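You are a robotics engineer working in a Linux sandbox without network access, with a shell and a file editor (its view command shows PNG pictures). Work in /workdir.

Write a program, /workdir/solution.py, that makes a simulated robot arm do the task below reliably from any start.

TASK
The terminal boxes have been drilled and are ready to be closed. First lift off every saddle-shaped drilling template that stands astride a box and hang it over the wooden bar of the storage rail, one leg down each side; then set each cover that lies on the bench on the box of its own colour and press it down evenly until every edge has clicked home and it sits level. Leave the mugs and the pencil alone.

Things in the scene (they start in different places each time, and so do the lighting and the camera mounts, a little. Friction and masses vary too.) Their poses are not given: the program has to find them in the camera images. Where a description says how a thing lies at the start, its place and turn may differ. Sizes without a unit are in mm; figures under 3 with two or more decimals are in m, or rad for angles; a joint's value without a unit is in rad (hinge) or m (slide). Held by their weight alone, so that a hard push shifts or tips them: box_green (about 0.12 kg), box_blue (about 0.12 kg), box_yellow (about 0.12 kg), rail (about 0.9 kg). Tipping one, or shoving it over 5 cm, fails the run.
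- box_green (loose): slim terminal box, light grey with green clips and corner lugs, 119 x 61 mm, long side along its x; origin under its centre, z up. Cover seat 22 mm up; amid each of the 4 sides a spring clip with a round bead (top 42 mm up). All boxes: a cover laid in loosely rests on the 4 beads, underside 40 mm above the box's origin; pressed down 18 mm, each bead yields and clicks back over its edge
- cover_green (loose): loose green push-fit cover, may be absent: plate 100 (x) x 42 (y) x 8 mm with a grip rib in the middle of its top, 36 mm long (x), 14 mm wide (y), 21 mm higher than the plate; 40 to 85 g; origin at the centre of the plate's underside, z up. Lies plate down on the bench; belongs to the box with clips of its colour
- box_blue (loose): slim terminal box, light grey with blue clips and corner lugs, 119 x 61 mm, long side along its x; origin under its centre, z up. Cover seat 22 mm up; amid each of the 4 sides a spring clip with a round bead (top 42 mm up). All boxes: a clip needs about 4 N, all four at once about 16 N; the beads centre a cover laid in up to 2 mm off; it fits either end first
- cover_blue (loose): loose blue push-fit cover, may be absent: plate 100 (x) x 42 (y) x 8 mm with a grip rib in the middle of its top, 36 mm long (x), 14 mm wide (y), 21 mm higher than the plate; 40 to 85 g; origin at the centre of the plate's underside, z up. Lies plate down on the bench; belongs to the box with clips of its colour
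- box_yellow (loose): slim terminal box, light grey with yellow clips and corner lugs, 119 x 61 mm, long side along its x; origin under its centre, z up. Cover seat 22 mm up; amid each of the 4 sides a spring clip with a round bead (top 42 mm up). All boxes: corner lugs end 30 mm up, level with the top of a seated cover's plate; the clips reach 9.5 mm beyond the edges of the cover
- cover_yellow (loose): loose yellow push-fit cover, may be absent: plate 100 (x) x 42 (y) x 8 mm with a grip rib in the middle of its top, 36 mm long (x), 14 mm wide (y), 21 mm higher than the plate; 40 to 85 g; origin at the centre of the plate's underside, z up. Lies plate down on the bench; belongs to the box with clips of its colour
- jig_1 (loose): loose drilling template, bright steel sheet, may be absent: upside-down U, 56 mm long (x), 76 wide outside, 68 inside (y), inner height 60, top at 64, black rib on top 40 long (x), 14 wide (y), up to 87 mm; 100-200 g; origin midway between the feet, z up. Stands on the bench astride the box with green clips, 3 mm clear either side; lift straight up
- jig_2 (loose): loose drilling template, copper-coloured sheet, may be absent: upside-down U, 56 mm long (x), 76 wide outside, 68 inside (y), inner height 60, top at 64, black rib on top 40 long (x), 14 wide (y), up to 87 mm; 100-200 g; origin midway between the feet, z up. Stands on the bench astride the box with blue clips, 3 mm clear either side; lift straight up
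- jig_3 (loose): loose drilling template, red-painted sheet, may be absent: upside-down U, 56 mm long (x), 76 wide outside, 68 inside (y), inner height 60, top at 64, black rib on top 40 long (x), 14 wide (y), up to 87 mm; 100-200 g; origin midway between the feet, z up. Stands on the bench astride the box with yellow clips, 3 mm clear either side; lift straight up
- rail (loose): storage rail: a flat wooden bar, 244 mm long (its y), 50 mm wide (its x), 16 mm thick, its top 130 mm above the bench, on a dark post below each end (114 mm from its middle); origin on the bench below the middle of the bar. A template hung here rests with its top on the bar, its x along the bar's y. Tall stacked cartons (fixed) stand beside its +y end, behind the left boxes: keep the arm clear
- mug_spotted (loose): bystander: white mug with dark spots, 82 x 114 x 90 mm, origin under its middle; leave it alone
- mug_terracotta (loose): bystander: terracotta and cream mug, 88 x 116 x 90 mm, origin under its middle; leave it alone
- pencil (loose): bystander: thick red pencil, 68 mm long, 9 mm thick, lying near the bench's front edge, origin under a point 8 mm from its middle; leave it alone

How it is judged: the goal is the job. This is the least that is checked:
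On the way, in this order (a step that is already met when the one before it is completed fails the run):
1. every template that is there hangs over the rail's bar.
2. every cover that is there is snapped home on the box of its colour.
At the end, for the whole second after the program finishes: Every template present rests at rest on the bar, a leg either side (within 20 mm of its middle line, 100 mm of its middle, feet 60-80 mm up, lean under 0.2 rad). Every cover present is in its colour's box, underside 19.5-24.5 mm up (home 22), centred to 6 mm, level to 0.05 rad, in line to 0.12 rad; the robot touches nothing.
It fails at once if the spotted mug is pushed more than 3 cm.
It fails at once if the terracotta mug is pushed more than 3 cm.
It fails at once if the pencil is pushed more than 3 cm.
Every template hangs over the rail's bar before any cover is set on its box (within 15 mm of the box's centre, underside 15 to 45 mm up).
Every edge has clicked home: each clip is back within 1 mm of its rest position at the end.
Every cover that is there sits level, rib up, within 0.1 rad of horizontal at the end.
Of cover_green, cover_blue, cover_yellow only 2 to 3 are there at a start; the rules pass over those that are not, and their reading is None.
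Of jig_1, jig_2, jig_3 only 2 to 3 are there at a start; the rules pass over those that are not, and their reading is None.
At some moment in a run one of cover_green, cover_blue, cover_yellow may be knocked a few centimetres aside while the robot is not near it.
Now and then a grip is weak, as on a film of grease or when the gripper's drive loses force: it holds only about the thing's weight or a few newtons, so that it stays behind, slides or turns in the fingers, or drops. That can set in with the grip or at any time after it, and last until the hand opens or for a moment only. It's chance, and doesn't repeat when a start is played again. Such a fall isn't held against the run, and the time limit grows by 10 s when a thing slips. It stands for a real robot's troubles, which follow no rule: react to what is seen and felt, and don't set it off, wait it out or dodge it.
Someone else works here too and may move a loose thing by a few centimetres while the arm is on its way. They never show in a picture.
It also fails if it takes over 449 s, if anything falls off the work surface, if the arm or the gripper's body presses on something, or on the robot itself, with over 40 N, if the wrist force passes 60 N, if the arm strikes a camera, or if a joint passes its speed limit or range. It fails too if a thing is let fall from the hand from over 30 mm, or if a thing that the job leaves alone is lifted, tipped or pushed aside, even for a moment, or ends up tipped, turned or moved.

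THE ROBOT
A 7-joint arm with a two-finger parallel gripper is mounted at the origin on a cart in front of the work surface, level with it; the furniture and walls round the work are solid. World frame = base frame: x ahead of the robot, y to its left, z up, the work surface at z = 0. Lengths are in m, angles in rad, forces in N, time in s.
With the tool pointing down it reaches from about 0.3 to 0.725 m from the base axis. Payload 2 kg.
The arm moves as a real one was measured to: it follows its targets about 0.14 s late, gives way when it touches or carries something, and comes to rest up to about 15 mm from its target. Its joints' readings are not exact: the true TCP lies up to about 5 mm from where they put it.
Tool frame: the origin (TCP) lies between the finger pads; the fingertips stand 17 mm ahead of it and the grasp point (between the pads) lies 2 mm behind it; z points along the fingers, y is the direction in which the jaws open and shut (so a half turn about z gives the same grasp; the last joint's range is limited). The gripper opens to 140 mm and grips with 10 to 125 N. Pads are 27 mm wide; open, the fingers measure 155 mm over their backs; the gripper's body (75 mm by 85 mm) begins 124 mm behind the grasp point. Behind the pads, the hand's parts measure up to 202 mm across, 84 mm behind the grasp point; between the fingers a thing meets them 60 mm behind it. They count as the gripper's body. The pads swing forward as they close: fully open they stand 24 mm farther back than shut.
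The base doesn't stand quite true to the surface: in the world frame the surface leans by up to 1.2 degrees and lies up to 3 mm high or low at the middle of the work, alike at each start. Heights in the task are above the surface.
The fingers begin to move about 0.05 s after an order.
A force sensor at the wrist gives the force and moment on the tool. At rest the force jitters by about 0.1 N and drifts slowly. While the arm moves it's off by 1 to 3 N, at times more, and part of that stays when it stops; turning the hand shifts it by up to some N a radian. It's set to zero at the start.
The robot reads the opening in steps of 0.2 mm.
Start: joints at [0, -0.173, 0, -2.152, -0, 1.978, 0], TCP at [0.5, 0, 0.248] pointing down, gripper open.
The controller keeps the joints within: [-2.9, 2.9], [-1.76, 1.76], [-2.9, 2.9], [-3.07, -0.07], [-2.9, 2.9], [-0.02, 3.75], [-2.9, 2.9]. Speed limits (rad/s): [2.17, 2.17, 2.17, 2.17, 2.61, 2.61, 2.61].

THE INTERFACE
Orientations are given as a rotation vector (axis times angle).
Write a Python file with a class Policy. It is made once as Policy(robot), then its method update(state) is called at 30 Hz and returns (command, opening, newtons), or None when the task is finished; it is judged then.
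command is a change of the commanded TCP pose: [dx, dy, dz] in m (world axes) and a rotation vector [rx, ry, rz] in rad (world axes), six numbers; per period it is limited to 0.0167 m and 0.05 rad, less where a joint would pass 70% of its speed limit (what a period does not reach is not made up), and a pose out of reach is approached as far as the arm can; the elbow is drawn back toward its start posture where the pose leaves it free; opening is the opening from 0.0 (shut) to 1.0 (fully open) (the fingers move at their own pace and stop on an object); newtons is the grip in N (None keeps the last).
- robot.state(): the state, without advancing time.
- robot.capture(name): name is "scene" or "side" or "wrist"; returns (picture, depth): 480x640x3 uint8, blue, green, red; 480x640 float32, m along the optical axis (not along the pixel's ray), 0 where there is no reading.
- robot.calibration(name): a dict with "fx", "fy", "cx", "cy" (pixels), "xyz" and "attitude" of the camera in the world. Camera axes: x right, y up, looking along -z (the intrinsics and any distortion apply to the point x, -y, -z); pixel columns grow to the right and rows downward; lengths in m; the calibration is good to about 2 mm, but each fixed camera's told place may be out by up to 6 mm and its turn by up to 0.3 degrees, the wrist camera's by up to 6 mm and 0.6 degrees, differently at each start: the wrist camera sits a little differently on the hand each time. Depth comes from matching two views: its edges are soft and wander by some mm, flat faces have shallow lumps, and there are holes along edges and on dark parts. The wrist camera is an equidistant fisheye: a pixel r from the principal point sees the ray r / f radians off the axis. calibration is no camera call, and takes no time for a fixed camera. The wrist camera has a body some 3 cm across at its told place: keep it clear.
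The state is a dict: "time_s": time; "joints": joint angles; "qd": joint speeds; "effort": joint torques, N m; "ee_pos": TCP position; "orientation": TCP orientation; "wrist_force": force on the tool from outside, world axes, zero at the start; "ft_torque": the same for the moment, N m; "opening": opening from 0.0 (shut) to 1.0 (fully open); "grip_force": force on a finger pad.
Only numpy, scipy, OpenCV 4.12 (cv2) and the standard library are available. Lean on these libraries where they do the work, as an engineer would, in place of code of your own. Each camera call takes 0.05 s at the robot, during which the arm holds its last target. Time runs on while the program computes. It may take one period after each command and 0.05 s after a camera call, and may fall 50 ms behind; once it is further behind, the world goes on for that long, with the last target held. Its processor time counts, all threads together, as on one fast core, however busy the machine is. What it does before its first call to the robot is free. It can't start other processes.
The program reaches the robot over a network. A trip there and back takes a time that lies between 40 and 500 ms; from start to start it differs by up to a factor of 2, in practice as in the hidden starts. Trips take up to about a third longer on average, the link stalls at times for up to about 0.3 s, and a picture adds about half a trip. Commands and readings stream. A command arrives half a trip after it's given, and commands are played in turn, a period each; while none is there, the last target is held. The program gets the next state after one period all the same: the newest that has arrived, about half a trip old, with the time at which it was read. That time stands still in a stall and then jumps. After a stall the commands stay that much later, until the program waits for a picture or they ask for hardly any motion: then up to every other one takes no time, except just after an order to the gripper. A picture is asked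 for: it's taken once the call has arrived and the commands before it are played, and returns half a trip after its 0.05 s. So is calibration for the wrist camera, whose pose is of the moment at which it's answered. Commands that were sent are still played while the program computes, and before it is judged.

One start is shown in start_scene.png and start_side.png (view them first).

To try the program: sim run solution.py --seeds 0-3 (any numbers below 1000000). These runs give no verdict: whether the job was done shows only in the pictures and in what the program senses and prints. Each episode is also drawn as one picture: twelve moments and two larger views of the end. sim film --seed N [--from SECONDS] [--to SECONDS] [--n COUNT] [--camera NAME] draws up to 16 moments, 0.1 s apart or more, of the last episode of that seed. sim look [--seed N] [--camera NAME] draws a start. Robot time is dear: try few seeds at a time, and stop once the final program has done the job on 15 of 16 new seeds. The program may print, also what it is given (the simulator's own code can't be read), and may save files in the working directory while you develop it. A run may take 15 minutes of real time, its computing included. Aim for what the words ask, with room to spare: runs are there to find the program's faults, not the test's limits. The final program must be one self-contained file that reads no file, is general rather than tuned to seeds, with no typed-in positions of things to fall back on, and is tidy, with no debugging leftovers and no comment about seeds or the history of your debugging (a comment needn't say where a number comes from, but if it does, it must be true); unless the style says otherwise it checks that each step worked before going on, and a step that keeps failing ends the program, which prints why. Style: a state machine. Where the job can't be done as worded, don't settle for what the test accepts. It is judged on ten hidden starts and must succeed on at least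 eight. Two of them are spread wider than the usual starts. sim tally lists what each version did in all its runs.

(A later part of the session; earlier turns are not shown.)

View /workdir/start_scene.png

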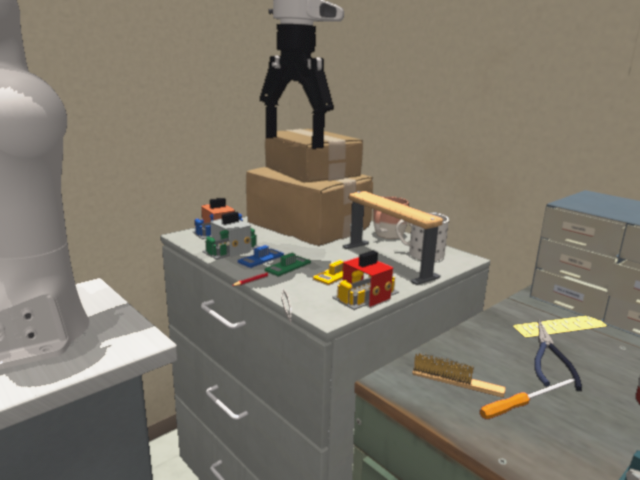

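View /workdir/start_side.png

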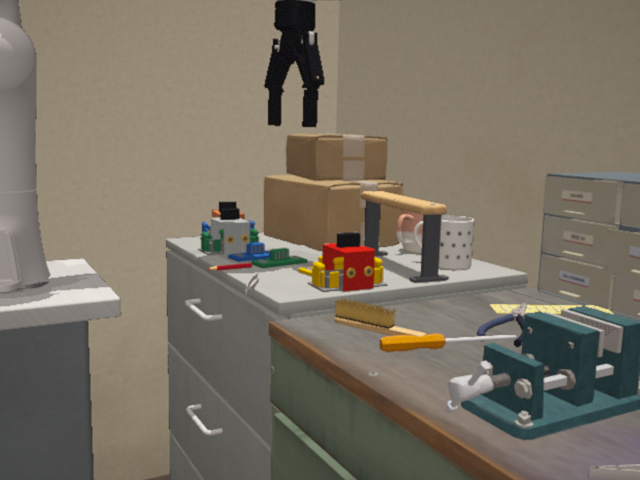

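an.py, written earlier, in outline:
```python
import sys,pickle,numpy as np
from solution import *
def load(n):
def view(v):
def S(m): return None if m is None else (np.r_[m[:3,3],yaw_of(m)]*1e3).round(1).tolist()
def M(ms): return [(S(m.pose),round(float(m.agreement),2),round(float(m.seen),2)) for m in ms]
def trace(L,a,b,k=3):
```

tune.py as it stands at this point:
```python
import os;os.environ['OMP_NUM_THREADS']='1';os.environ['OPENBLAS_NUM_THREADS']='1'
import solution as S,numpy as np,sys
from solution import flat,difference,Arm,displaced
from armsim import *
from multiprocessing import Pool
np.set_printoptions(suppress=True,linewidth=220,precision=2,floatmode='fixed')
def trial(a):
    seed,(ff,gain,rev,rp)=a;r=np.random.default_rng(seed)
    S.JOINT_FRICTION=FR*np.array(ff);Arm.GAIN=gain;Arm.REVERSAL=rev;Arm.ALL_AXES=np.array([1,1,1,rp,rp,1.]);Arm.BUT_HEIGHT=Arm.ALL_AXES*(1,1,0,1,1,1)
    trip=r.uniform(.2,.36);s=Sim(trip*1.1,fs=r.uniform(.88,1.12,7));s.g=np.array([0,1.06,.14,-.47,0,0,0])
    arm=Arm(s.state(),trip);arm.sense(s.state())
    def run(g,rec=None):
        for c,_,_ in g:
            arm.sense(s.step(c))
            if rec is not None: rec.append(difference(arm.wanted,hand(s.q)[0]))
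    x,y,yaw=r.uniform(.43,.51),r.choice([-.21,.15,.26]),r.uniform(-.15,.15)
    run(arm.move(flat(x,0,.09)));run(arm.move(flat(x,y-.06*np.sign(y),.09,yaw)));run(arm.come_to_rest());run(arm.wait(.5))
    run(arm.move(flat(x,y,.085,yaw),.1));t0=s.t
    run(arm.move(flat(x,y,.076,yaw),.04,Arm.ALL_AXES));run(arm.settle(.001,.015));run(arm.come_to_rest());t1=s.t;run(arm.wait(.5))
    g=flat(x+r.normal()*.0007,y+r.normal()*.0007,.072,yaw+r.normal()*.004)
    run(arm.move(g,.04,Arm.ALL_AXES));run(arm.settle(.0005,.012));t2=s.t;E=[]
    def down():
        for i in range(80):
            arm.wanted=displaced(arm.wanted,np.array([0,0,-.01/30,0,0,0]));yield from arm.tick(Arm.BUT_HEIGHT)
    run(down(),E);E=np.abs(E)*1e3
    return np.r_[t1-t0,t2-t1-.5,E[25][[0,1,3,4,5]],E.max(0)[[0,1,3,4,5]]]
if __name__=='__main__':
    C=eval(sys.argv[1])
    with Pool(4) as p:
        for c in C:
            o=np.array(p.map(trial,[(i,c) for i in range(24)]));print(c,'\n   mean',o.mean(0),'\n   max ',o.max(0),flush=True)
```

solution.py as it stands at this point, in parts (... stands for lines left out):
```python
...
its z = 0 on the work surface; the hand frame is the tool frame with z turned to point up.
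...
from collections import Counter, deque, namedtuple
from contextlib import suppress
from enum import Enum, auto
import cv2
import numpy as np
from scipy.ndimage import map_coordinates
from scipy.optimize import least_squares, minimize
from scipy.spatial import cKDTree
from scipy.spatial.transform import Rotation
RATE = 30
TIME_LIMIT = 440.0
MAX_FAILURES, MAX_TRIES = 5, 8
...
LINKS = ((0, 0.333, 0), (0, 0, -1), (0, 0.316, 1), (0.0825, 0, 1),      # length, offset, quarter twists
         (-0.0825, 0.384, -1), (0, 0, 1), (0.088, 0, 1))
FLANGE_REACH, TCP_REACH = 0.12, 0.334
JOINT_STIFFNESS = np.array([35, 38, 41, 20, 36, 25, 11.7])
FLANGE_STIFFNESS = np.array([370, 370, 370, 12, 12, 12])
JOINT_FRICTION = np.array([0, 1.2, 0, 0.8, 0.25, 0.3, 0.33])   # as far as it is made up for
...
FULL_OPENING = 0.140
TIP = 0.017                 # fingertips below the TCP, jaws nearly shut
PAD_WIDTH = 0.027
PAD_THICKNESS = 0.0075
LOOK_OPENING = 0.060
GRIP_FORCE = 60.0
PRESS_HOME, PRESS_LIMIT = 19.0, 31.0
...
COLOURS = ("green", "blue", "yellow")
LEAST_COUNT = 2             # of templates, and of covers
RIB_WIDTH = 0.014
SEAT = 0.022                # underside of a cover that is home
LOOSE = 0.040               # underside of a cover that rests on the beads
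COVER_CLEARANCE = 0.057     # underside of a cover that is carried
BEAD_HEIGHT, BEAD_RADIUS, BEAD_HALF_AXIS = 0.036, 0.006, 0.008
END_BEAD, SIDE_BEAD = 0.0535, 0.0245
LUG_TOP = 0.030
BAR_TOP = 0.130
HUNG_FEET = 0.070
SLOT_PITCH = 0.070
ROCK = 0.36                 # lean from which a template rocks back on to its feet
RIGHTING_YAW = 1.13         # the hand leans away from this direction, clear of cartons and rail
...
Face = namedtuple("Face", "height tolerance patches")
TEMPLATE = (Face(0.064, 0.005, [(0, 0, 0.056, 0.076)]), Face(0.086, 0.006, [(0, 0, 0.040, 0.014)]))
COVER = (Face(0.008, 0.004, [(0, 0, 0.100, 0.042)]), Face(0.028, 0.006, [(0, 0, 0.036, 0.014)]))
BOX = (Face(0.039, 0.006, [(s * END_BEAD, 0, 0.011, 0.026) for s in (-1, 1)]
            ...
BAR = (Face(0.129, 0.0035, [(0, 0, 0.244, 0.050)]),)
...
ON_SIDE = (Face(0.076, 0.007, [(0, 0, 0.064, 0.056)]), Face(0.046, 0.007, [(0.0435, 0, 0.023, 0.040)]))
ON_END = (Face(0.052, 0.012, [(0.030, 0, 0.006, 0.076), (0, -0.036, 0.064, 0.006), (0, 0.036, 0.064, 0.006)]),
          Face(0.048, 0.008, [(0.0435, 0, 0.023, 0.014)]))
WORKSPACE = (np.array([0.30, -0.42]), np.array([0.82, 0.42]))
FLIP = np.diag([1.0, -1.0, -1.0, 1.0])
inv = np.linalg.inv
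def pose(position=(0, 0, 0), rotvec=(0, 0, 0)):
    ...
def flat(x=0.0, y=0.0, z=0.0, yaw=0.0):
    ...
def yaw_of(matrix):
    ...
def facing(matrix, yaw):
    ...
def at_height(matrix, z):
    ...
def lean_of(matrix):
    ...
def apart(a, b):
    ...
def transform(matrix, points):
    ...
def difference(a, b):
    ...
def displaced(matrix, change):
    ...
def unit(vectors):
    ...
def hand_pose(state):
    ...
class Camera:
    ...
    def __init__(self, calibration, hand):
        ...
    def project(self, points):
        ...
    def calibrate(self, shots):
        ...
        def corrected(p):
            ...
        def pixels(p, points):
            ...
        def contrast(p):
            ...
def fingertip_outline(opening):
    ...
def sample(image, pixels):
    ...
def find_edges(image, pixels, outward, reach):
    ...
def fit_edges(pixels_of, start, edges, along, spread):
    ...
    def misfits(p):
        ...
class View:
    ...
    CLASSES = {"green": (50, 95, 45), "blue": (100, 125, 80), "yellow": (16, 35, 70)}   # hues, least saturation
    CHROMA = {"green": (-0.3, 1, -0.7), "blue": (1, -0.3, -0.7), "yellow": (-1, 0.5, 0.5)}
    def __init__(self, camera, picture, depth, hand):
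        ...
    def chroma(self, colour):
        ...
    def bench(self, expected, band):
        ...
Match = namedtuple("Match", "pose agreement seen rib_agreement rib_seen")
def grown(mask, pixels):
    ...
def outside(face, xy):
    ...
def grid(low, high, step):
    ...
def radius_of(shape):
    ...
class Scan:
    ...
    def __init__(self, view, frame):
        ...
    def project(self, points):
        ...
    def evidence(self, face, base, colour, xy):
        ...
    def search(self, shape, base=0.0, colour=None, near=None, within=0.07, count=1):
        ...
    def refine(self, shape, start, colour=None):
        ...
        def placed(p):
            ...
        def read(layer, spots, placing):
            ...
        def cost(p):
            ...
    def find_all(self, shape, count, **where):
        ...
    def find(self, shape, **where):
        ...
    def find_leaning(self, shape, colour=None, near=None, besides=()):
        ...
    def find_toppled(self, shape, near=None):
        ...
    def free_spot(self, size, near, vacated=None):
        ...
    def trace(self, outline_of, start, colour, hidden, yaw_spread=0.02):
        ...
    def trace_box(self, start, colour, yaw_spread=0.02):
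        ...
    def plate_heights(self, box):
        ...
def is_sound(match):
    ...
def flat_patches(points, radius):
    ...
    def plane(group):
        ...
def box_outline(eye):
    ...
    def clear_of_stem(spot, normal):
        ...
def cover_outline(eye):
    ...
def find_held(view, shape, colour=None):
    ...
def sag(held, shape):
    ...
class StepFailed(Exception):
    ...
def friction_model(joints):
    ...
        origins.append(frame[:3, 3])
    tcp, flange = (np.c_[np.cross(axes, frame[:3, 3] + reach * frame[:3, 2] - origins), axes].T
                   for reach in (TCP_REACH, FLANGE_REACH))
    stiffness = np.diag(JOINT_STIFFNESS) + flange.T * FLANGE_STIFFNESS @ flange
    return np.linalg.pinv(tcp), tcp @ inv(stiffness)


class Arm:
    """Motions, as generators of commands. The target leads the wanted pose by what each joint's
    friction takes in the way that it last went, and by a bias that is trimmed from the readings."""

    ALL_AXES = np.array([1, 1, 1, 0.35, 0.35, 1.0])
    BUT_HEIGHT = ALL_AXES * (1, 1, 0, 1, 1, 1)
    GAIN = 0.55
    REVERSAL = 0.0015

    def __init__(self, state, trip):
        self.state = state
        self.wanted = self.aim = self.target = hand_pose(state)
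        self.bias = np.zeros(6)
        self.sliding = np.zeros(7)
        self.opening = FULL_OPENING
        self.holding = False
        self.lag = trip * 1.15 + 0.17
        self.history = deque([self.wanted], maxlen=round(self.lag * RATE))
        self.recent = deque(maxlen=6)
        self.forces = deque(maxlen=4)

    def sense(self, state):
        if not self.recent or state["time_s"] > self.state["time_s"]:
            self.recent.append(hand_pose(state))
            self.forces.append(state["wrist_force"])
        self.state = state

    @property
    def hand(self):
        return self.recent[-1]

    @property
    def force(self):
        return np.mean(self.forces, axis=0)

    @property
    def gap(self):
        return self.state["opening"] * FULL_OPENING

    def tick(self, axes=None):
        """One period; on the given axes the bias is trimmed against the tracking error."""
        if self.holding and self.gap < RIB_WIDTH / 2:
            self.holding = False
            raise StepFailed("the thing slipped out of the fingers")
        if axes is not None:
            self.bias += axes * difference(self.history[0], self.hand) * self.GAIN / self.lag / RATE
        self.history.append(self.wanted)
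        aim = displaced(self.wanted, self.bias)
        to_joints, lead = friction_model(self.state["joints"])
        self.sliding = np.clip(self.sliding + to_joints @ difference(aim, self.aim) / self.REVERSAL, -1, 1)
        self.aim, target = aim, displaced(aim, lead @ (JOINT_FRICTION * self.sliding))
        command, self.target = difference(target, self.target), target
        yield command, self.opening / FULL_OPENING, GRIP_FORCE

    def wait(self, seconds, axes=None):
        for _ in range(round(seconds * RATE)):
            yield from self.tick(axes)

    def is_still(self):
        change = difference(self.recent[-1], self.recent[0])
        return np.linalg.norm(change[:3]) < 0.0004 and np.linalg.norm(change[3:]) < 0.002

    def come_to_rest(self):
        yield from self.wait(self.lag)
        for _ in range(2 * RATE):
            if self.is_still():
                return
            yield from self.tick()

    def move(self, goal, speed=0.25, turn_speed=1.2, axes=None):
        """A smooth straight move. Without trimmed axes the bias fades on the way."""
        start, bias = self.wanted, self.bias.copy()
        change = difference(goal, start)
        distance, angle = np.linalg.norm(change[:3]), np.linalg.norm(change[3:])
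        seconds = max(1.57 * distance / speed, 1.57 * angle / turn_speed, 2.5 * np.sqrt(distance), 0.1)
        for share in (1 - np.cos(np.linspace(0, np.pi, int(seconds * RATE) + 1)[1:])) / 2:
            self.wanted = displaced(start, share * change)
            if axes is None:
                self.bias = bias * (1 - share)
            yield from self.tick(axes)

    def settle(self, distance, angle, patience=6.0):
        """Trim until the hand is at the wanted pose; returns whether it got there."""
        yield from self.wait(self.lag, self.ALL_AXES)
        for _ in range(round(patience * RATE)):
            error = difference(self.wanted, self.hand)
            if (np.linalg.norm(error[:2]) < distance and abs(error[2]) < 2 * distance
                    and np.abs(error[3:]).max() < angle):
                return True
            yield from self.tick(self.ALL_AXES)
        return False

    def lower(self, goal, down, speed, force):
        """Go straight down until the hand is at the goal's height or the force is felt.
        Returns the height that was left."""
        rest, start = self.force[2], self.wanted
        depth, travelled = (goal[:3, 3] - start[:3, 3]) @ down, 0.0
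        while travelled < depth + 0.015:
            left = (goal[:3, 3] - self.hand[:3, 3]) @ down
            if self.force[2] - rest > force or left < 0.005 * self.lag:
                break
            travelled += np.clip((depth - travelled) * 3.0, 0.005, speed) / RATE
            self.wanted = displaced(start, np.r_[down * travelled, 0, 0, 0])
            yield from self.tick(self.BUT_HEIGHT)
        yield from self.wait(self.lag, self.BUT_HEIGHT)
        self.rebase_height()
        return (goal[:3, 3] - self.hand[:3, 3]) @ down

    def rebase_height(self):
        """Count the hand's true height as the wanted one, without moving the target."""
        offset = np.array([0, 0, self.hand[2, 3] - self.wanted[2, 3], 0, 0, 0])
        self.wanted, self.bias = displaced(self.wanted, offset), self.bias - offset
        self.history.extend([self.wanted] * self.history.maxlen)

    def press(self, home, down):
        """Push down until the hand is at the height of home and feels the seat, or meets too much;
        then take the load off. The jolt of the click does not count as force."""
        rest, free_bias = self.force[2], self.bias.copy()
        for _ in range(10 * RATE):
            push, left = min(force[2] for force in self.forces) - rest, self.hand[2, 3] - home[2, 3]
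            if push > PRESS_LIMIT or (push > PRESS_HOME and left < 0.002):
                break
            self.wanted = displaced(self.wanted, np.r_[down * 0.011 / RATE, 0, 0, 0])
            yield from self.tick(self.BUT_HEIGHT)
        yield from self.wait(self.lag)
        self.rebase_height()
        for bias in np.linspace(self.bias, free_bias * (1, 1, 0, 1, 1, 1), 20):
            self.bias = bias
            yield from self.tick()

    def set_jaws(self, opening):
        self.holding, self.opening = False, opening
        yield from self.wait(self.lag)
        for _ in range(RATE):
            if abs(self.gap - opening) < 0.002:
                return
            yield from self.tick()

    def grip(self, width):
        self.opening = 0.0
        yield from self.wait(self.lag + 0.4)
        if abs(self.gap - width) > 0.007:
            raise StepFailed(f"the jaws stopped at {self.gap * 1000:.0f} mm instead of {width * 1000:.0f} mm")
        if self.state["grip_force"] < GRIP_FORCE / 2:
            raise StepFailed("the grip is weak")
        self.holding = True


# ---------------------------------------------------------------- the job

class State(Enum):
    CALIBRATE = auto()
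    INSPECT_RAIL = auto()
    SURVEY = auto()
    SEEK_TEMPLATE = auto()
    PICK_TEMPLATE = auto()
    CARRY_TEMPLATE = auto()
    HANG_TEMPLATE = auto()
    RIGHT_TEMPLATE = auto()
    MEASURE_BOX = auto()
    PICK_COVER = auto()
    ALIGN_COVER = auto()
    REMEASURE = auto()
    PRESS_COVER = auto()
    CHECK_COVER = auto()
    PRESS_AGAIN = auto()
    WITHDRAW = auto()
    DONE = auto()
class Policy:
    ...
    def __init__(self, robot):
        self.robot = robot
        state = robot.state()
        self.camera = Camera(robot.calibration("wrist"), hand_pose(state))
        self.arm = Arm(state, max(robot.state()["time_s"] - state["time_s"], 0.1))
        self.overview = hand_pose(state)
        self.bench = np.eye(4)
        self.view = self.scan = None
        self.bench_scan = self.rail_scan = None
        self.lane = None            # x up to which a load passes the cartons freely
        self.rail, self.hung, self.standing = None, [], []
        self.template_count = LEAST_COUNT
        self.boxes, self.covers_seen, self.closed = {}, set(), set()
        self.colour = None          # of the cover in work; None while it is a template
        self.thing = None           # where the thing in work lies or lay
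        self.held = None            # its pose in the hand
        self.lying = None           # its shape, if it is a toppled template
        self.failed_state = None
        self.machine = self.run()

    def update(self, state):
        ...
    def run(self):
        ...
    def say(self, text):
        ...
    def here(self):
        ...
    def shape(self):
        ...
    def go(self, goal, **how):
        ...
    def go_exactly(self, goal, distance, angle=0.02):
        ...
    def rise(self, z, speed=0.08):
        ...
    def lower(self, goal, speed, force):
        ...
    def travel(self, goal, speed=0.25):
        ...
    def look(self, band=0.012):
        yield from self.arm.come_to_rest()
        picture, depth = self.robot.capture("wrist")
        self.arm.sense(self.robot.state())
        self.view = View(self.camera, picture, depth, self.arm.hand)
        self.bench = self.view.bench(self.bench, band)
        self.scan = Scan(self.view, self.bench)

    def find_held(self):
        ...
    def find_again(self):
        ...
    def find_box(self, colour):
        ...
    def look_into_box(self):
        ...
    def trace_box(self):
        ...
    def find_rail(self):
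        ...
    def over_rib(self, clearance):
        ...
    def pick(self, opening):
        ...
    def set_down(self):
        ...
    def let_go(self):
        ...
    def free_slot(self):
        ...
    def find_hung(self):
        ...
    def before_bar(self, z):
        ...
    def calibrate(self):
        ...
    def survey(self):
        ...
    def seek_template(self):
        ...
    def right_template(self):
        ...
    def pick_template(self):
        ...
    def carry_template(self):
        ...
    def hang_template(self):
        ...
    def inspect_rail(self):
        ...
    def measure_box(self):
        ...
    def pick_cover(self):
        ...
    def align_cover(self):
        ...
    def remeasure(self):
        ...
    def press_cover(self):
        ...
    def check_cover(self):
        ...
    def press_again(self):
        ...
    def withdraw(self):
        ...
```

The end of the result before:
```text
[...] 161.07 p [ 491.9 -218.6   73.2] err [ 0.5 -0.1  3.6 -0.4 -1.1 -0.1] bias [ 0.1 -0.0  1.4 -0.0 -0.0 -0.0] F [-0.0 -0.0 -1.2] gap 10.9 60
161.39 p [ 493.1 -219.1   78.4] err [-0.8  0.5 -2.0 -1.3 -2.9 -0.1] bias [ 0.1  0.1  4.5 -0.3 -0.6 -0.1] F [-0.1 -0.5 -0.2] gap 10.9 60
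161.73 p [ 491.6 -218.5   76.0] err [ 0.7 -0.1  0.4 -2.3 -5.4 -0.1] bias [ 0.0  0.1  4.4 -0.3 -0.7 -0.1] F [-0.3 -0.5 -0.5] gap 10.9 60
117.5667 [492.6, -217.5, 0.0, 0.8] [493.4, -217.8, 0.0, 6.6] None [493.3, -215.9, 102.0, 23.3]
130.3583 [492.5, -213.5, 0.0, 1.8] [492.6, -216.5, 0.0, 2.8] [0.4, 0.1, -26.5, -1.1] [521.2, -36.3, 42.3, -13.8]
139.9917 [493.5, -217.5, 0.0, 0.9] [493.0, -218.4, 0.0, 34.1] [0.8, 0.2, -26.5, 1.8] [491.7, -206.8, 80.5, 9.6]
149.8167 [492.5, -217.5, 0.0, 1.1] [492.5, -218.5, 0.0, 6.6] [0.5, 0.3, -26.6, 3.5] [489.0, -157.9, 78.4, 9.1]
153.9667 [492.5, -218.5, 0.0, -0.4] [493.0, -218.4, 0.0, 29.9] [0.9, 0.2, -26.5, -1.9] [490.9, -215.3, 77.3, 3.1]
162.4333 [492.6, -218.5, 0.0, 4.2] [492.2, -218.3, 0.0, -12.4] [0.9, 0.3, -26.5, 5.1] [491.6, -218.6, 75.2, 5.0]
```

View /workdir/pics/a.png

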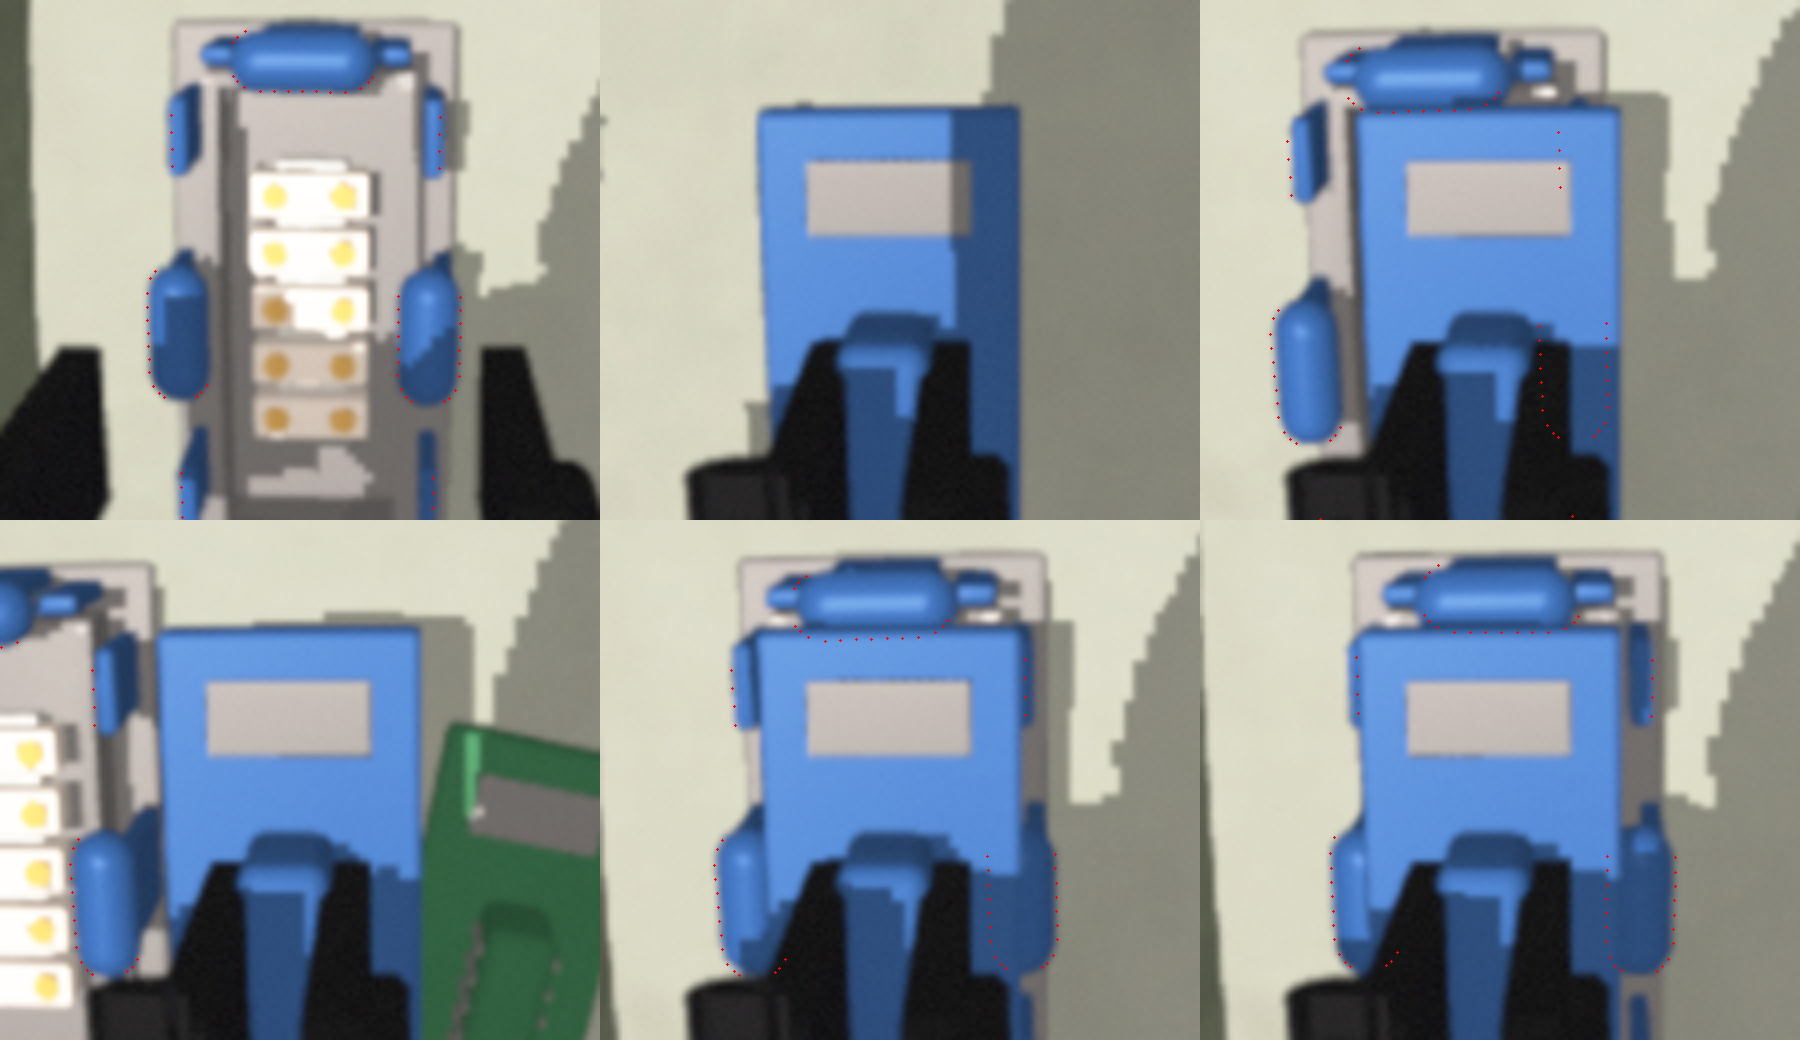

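```bash
cd /workdir; cat > t10.py <<'E'
from an import *
for n in (597185,205306):
  L,V,T=load(n)
  t=np.array([l[0]['time_s'] for l in L]);H=np.array([l[0]['ee_pos'] for l in L]);W=np.array([l[1][:3,3]+l[2][:3] for l in L]);lk=[v['t'] for v in V]
  i=1;out=[]
  while i<len(L)-60:
    k=0
    while t[i+k]==t[i+k-1]:k+=1
    if k>=3: out.append((t[i],'stall%d'%k))
    i+=max(k,1)
  for i in range(0,len(L)-70,30):
    if np.linalg.norm(W[i+30]-W[i])>.06 and t[i+65]-t[i]<2.6:
        e=[np.std(W[i:i+30]-H[i+d:i+30+d],axis=0).sum()+np.abs(np.mean(W[i:i+30]-H[i+d:i+30+d],axis=0)).sum() for d in range(40)];out.append((t[i],'LAG%d'%np.argmin(e)))
  out+=[(x,'|') for x in lk]
  print(n,' '.join(s if s=='|' else '%s@%.0f'%(s,a) for a,s in sorted(out)))
  print(t[:4])
E
python3 t10.py
```

```text
597185 | | | LAG17@7 | | stall4@13 | LAG16@18 LAG19@20 | | LAG18@29 | | LAG16@38 | | | LAG17@50 LAG16@51 | | LAG18@64 | LAG17@69 | LAG16@74 | LAG16@78 | | | LAG16@91 | stall5@98 | LAG16@109 LAG16@110 | LAG16@114 | LAG16@118 | | | LAG23@131 stall7@131 LAG23@132 LAG23@133 | | | | | LAG17@173 LAG16@174 | | LAG16@181 | | | LAG16@195 LAG16@196 | | LAG17@213 |
[0.2 0.2 0.2 0.3]
205306 | | | | | | LAG14@16 | | | LAG14@32 | LAG18@36 stall5@36 | | | LAG14@47 LAG14@48 LAG14@49 | | stall6@58 LAG20@60 | LAG17@66 | LAG14@71 | LAG14@75 | | | LAG18@86 stall3@87 LAG18@87 | | LAG14@106 | LAG14@111 | LAG14@114 | | | LAG14@126 LAG14@127 | | LAG15@142 |
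[0.1 0.2 0.2 0.2]
```

```bash
cd /workdir; python3 - <<'E'
s=open('solution.py').read()
def rep(a,b):
    global s
    assert s.count(a)==1,a
    s=s.replace(a,b)
a=s.index("class Arm:");b=s.index("    def set_jaws(")
s=s[:a]+'''class Arm:
    """Motions, as generators of commands. The target leads the wanted pose by what each joint's
    friction takes in the way that it last went, and by a bias that is trimmed from the readings."""

    ALL_AXES = np.array([1, 1, 1, 0.35, 0.35, 1.0])
    BUT_HEIGHT = ALL_AXES * (1, 1, 0, 1, 1, 1)
    NO_AXES = np.zeros(6)
    TRIM_GAIN = 0.5                                     # share of the error per lag
    TRIM_ERROR = np.array([0.004] * 3 + [0.015] * 3)    # greater errors count as this much
    REVERSAL = 0.0015                                   # joint travel over which its friction turns round
    RESPONSE = 0.19                                     # the arm's own lag

    def __init__(self, state, trip):
        self.state, self.trip = state, trip
        self.wanted = self.aim = self.target = hand_pose(state)
        self.bias, self.sliding = np.zeros(6), np.zeros(7)
        self.opening, self.holding = FULL_OPENING, False
        self.stale = self.backlog = 0       # periods without a new reading; periods lost in stalls
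        self.history = deque(maxlen=3 * RATE)
        self.recent = deque([self.wanted], maxlen=6)
        self.forces = deque([state["wrist_force"]], maxlen=4)
        self.catch_up(state)

    def sense(self, state):
        self.stale = 0 if state["time_s"] > self.state["time_s"] else self.stale + 1
        self.backlog = max(self.backlog, self.stale - 1)
        self.state = state
        if not self.stale:
            self.recent.append(hand_pose(state))
            self.forces.append(state["wrist_force"])

    def catch_up(self, state):
        """After a call to the camera every command has been played."""
        self.sense(state)
        self.stale = self.backlog = 0
        self.history.extend([(self.wanted, self.ALL_AXES)] * self.history.maxlen)

    @property
    def lag(self):
        """The time from a command to the reading of its effect."""
        return self.trip + self.RESPONSE + self.backlog / RATE

    @property
    def hand(self):
        return self.recent[-1]

    @property
    def force(self):
        return np.mean(self.forces, axis=0)

    @property
    def gap(self):
        return self.state["opening"] * FULL_OPENING

    def tick(self, axes=NO_AXES):
        """One period; on the given axes the bias is trimmed against the tracking error."""
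        if self.holding and self.gap < RIB_WIDTH / 2:
            self.holding = False
            raise StepFailed("the thing slipped out of the fingers")
        if self.stale < 2:
            due, due_axes = self.history[-min(round(self.lag * RATE), len(self.history))]
            error = np.clip(difference(due, self.hand), -self.TRIM_ERROR, self.TRIM_ERROR)
            self.bias = self.bias + np.minimum(axes, due_axes) * error * self.TRIM_GAIN / self.lag / RATE
        self.history.append((self.wanted, axes))
        aim = displaced(self.wanted, self.bias)
        to_joints, lead = friction_model(self.state["joints"])
        self.sliding = np.clip(self.sliding + to_joints @ difference(aim, self.aim) / self.REVERSAL, -1, 1)
        self.aim, target = aim, displaced(aim, lead @ (JOINT_FRICTION * self.sliding))
        command, self.target = difference(target, self.target), target
        yield command, self.opening / FULL_OPENING, GRIP_FORCE

    def wait(self, seconds, axes=NO_AXES):
        for _ in range(round(seconds * RATE)):
            yield from self.tick(axes)

    def is_still(self, distance):
        change = difference(self.recent[-1], self.recent[0])
        return self.stale < 2 and np.linalg.norm(change * (1, 1, 1, 0.2, 0.2, 0.2)) < distance

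    def come_to_rest(self):
        yield from self.wait(self.lag)
        for _ in range(2 * RATE):
            if self.is_still(0.0005):
                return
            yield from self.tick()

    def move(self, goal, speed=0.25, turn_speed=1.2, axes=NO_AXES):
        """A smooth straight move. Without trimmed axes the bias fades on the way."""
        start, bias = self.wanted, self.bias
        change = difference(goal, start)
        distance, angle = np.linalg.norm(change[:3]), np.linalg.norm(change[3:])
        seconds = max(np.pi / 2 * max(distance / speed, angle / turn_speed), 2.5 * np.sqrt(distance), 0.1)
        for share in (1 - np.cos(np.linspace(0, np.pi, int(seconds * RATE) + 1)[1:])) / 2:
            self.wanted = displaced(start, share * change)
            if not axes.any():
                self.bias = bias * (1 - share * min(distance / 0.03 + angle / 0.1, 1))
            yield from self.tick(axes)

    def settle(self, distance, angle, patience=6.0):
        """Trim until the hand rests at the wanted pose; returns whether it got there."""
        yield from self.wait(self.lag, self.ALL_AXES)
        for _ in range(round(patience * RATE)):
            error = difference(self.wanted, self.hand)
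            if (np.linalg.norm(error[:2]) < distance and abs(error[2]) < distance + 0.001
                    and np.abs(error[3:]).max() < angle and self.is_still(distance)):
                return True
            yield from self.tick(self.ALL_AXES)
        return False

    def creep(self, down, speed):
        """One period of a guarded descent, which halts while the readings stall."""
        if self.stale < 2:
            self.wanted = displaced(self.wanted, np.r_[down * speed / RATE, 0, 0, 0])
        yield from self.tick(self.BUT_HEIGHT)

    def lower(self, goal, down, speed, force):
        """Go down until the hand is at the goal's height or the force is felt; returns the height left."""
        rest, start = self.force[2], self.wanted[2, 3]
        while self.wanted[2, 3] > goal[2, 3] - 0.015:
            if self.force[2] - rest > force or self.hand[2, 3] - goal[2, 3] < 0.005 * self.lag:
                break
            # Slow at first, where an obstacle is likeliest, and slow at the end.
            limit = speed if start - self.wanted[2, 3] > 0.02 else 0.022
            yield from self.creep(down, np.clip(3 * (self.wanted[2, 3] - goal[2, 3]), 0.005, limit))
        yield from self.wait(self.lag, self.BUT_HEIGHT)
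        self.rebase_height()
        return self.hand[2, 3] - goal[2, 3]

    def press(self, home, down):
        """Push down until the hand is at the height of home and feels the seat, or meets too much;
        then take the load off. The jolt of the click does not count as force."""
        rest, free_bias = self.force[2], self.bias
        while self.wanted[2, 3] > home[2, 3] - 0.06:
            push, left = min(force[2] for force in self.forces) - rest, self.hand[2, 3] - home[2, 3]
            if push > PRESS_LIMIT or (push > PRESS_HOME and left < 0.002):
                break
            yield from self.creep(down, 0.011)
        yield from self.wait(self.lag)
        self.rebase_height()
        for bias in np.linspace(self.bias, free_bias * (1, 1, 0, 1, 1, 1), 20):
            self.bias = bias
            yield from self.tick()

    def rebase_height(self):
        """Count the hand's true height as the wanted one, without moving the target."""
        offset = np.array([0, 0, self.hand[2, 3] - self.wanted[2, 3], 0, 0, 0])
        self.wanted, self.bias = displaced(self.wanted, offset), self.bias - offset

'''+s[b:]
rep("self.arm.sense(self.robot.state())","self.arm.catch_up(self.robot.state())")
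rep('''        self.arm = Arm(state, max(robot.state()["time_s"] - state["time_s"], 0.1))
''','''        self.arm = Arm(robot.state(), round_trip(robot))
''')
rep('''class State(Enum):''','''def round_trip(robot):
    """The link's usual round trip, timed on calls that have to wait for their answer."""
    times = []
    for _ in range(4):
        robot.calibration("wrist")
        times.append(robot.state()["time_s"])
    return np.median(np.diff(times))


class State(Enum):''')
rep('''        if abs(self.gap - width) > 0.007:''','''        while self.stale:
            yield from self.tick()
        if abs(self.gap - width) > 0.007:''')
open('solution.py','w').write(s)
s=open('tune.py').read()
s=s.replace("Arm.GAIN=","Arm.TRIM_GAIN=").replace("trip=r.uniform(.2,.36);s=Sim(trip*1.1,","trip=r.uniform(.2,.42);s=Sim(trip*1.05,")
s=s.replace("""            arm.sense(s.step(c))
""","""            if not stall[0] and r.random()<.004:
                stall[0]=int(r.integers(3,10));s.cq.extend([np.zeros(6)]*stall[0]) if len(s.cq)<12 else 0
            st=s.step(c)
            if stall[0]: stall[0]-=1;st=arm.state
            arm.sense(st)
""").replace("    def run(g","    stall=[0]\n    def look():\n        run(arm.come_to_rest())\n        while len(s.cq)>n0: st=s.step(np.zeros(6));s.cq.pop()\n        for _ in range(12): st=s.step(np.zeros(6))\n        arm.catch_up(st)\n    n0=len(s.cq)\n    def run(g")
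a=s.index("    run(arm.move(flat(x,0,.09)))");b=s.index("    g=flat(x+r")
s=s[:a]+"    run(arm.move(flat(x,0,.085)));look();run(arm.move(flat(x,y,.084,yaw)));t0=s.t\n    run(arm.move(flat(x,y,.076,yaw),.05,axes=Arm.ALL_AXES));run(arm.settle(.0012,.02));look();t1=s.t\n"+s[b:]
s=s.replace(".04,Arm.ALL_AXES));run(arm.settle(.0005",".05,axes=Arm.ALL_AXES));run(arm.settle(.0006").replace("t2-t1-.5","t2-t1").replace("range(24)","range(48)")
open('tune.py','w').write(s)
E
time python3 tune.py "[([0,.85,0,.85,.3,.85,.85],g,.0015,.35) for g in (.4,.5,.6,.7)]"
```

```text
([0, 0.85, 0, 0.85, 0.3, 0.85, 0.85], 0.4, 0.0015, 0.35) 
   mean [3.45 2.53 0.32 0.20 2.50 2.14 1.09 0.51 0.37 3.49 2.64 1.86] 
   max  [8.00 6.67 1.12 0.70 4.75 4.15 3.61 1.58 0.79 6.31 4.68 4.11]
([0, 0.85, 0, 0.85, 0.3, 0.85, 0.85], 0.5, 0.0015, 0.35) 
   mean [3.41 2.26 0.29 0.19 2.36 1.84 0.90 0.45 0.35 3.36 2.44 1.88] 
   max  [7.40 5.17 0.86 0.55 4.43 3.61 3.29 0.99 0.72 6.44 4.22 4.60]
([0, 0.85, 0, 0.85, 0.3, 0.85, 0.85], 0.6, 0.0015, 0.35) 
   mean [3.40 2.04 0.35 0.24 1.99 1.42 0.92 0.51 0.38 2.94 2.14 2.08] 
   max  [5.73 5.00 1.12 0.58 5.44 3.46 3.01 1.12 0.83 6.43 4.00 7.17]
([0, 0.85, 0, 0.85, 0.3, 0.85, 0.85], 0.7, 0.0015, 0.35) 
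   mean [3.50 1.81 0.37 0.25 1.79 1.22 0.96 0.55 0.40 2.77 1.94 1.97] 
   max  [5.53 5.13 0.97 0.66 5.38 3.22 3.15 1.40 0.81 6.83 3.97 4.69]

real	0m21.478s
user	1m20.421s
sys	0m0.145s
```

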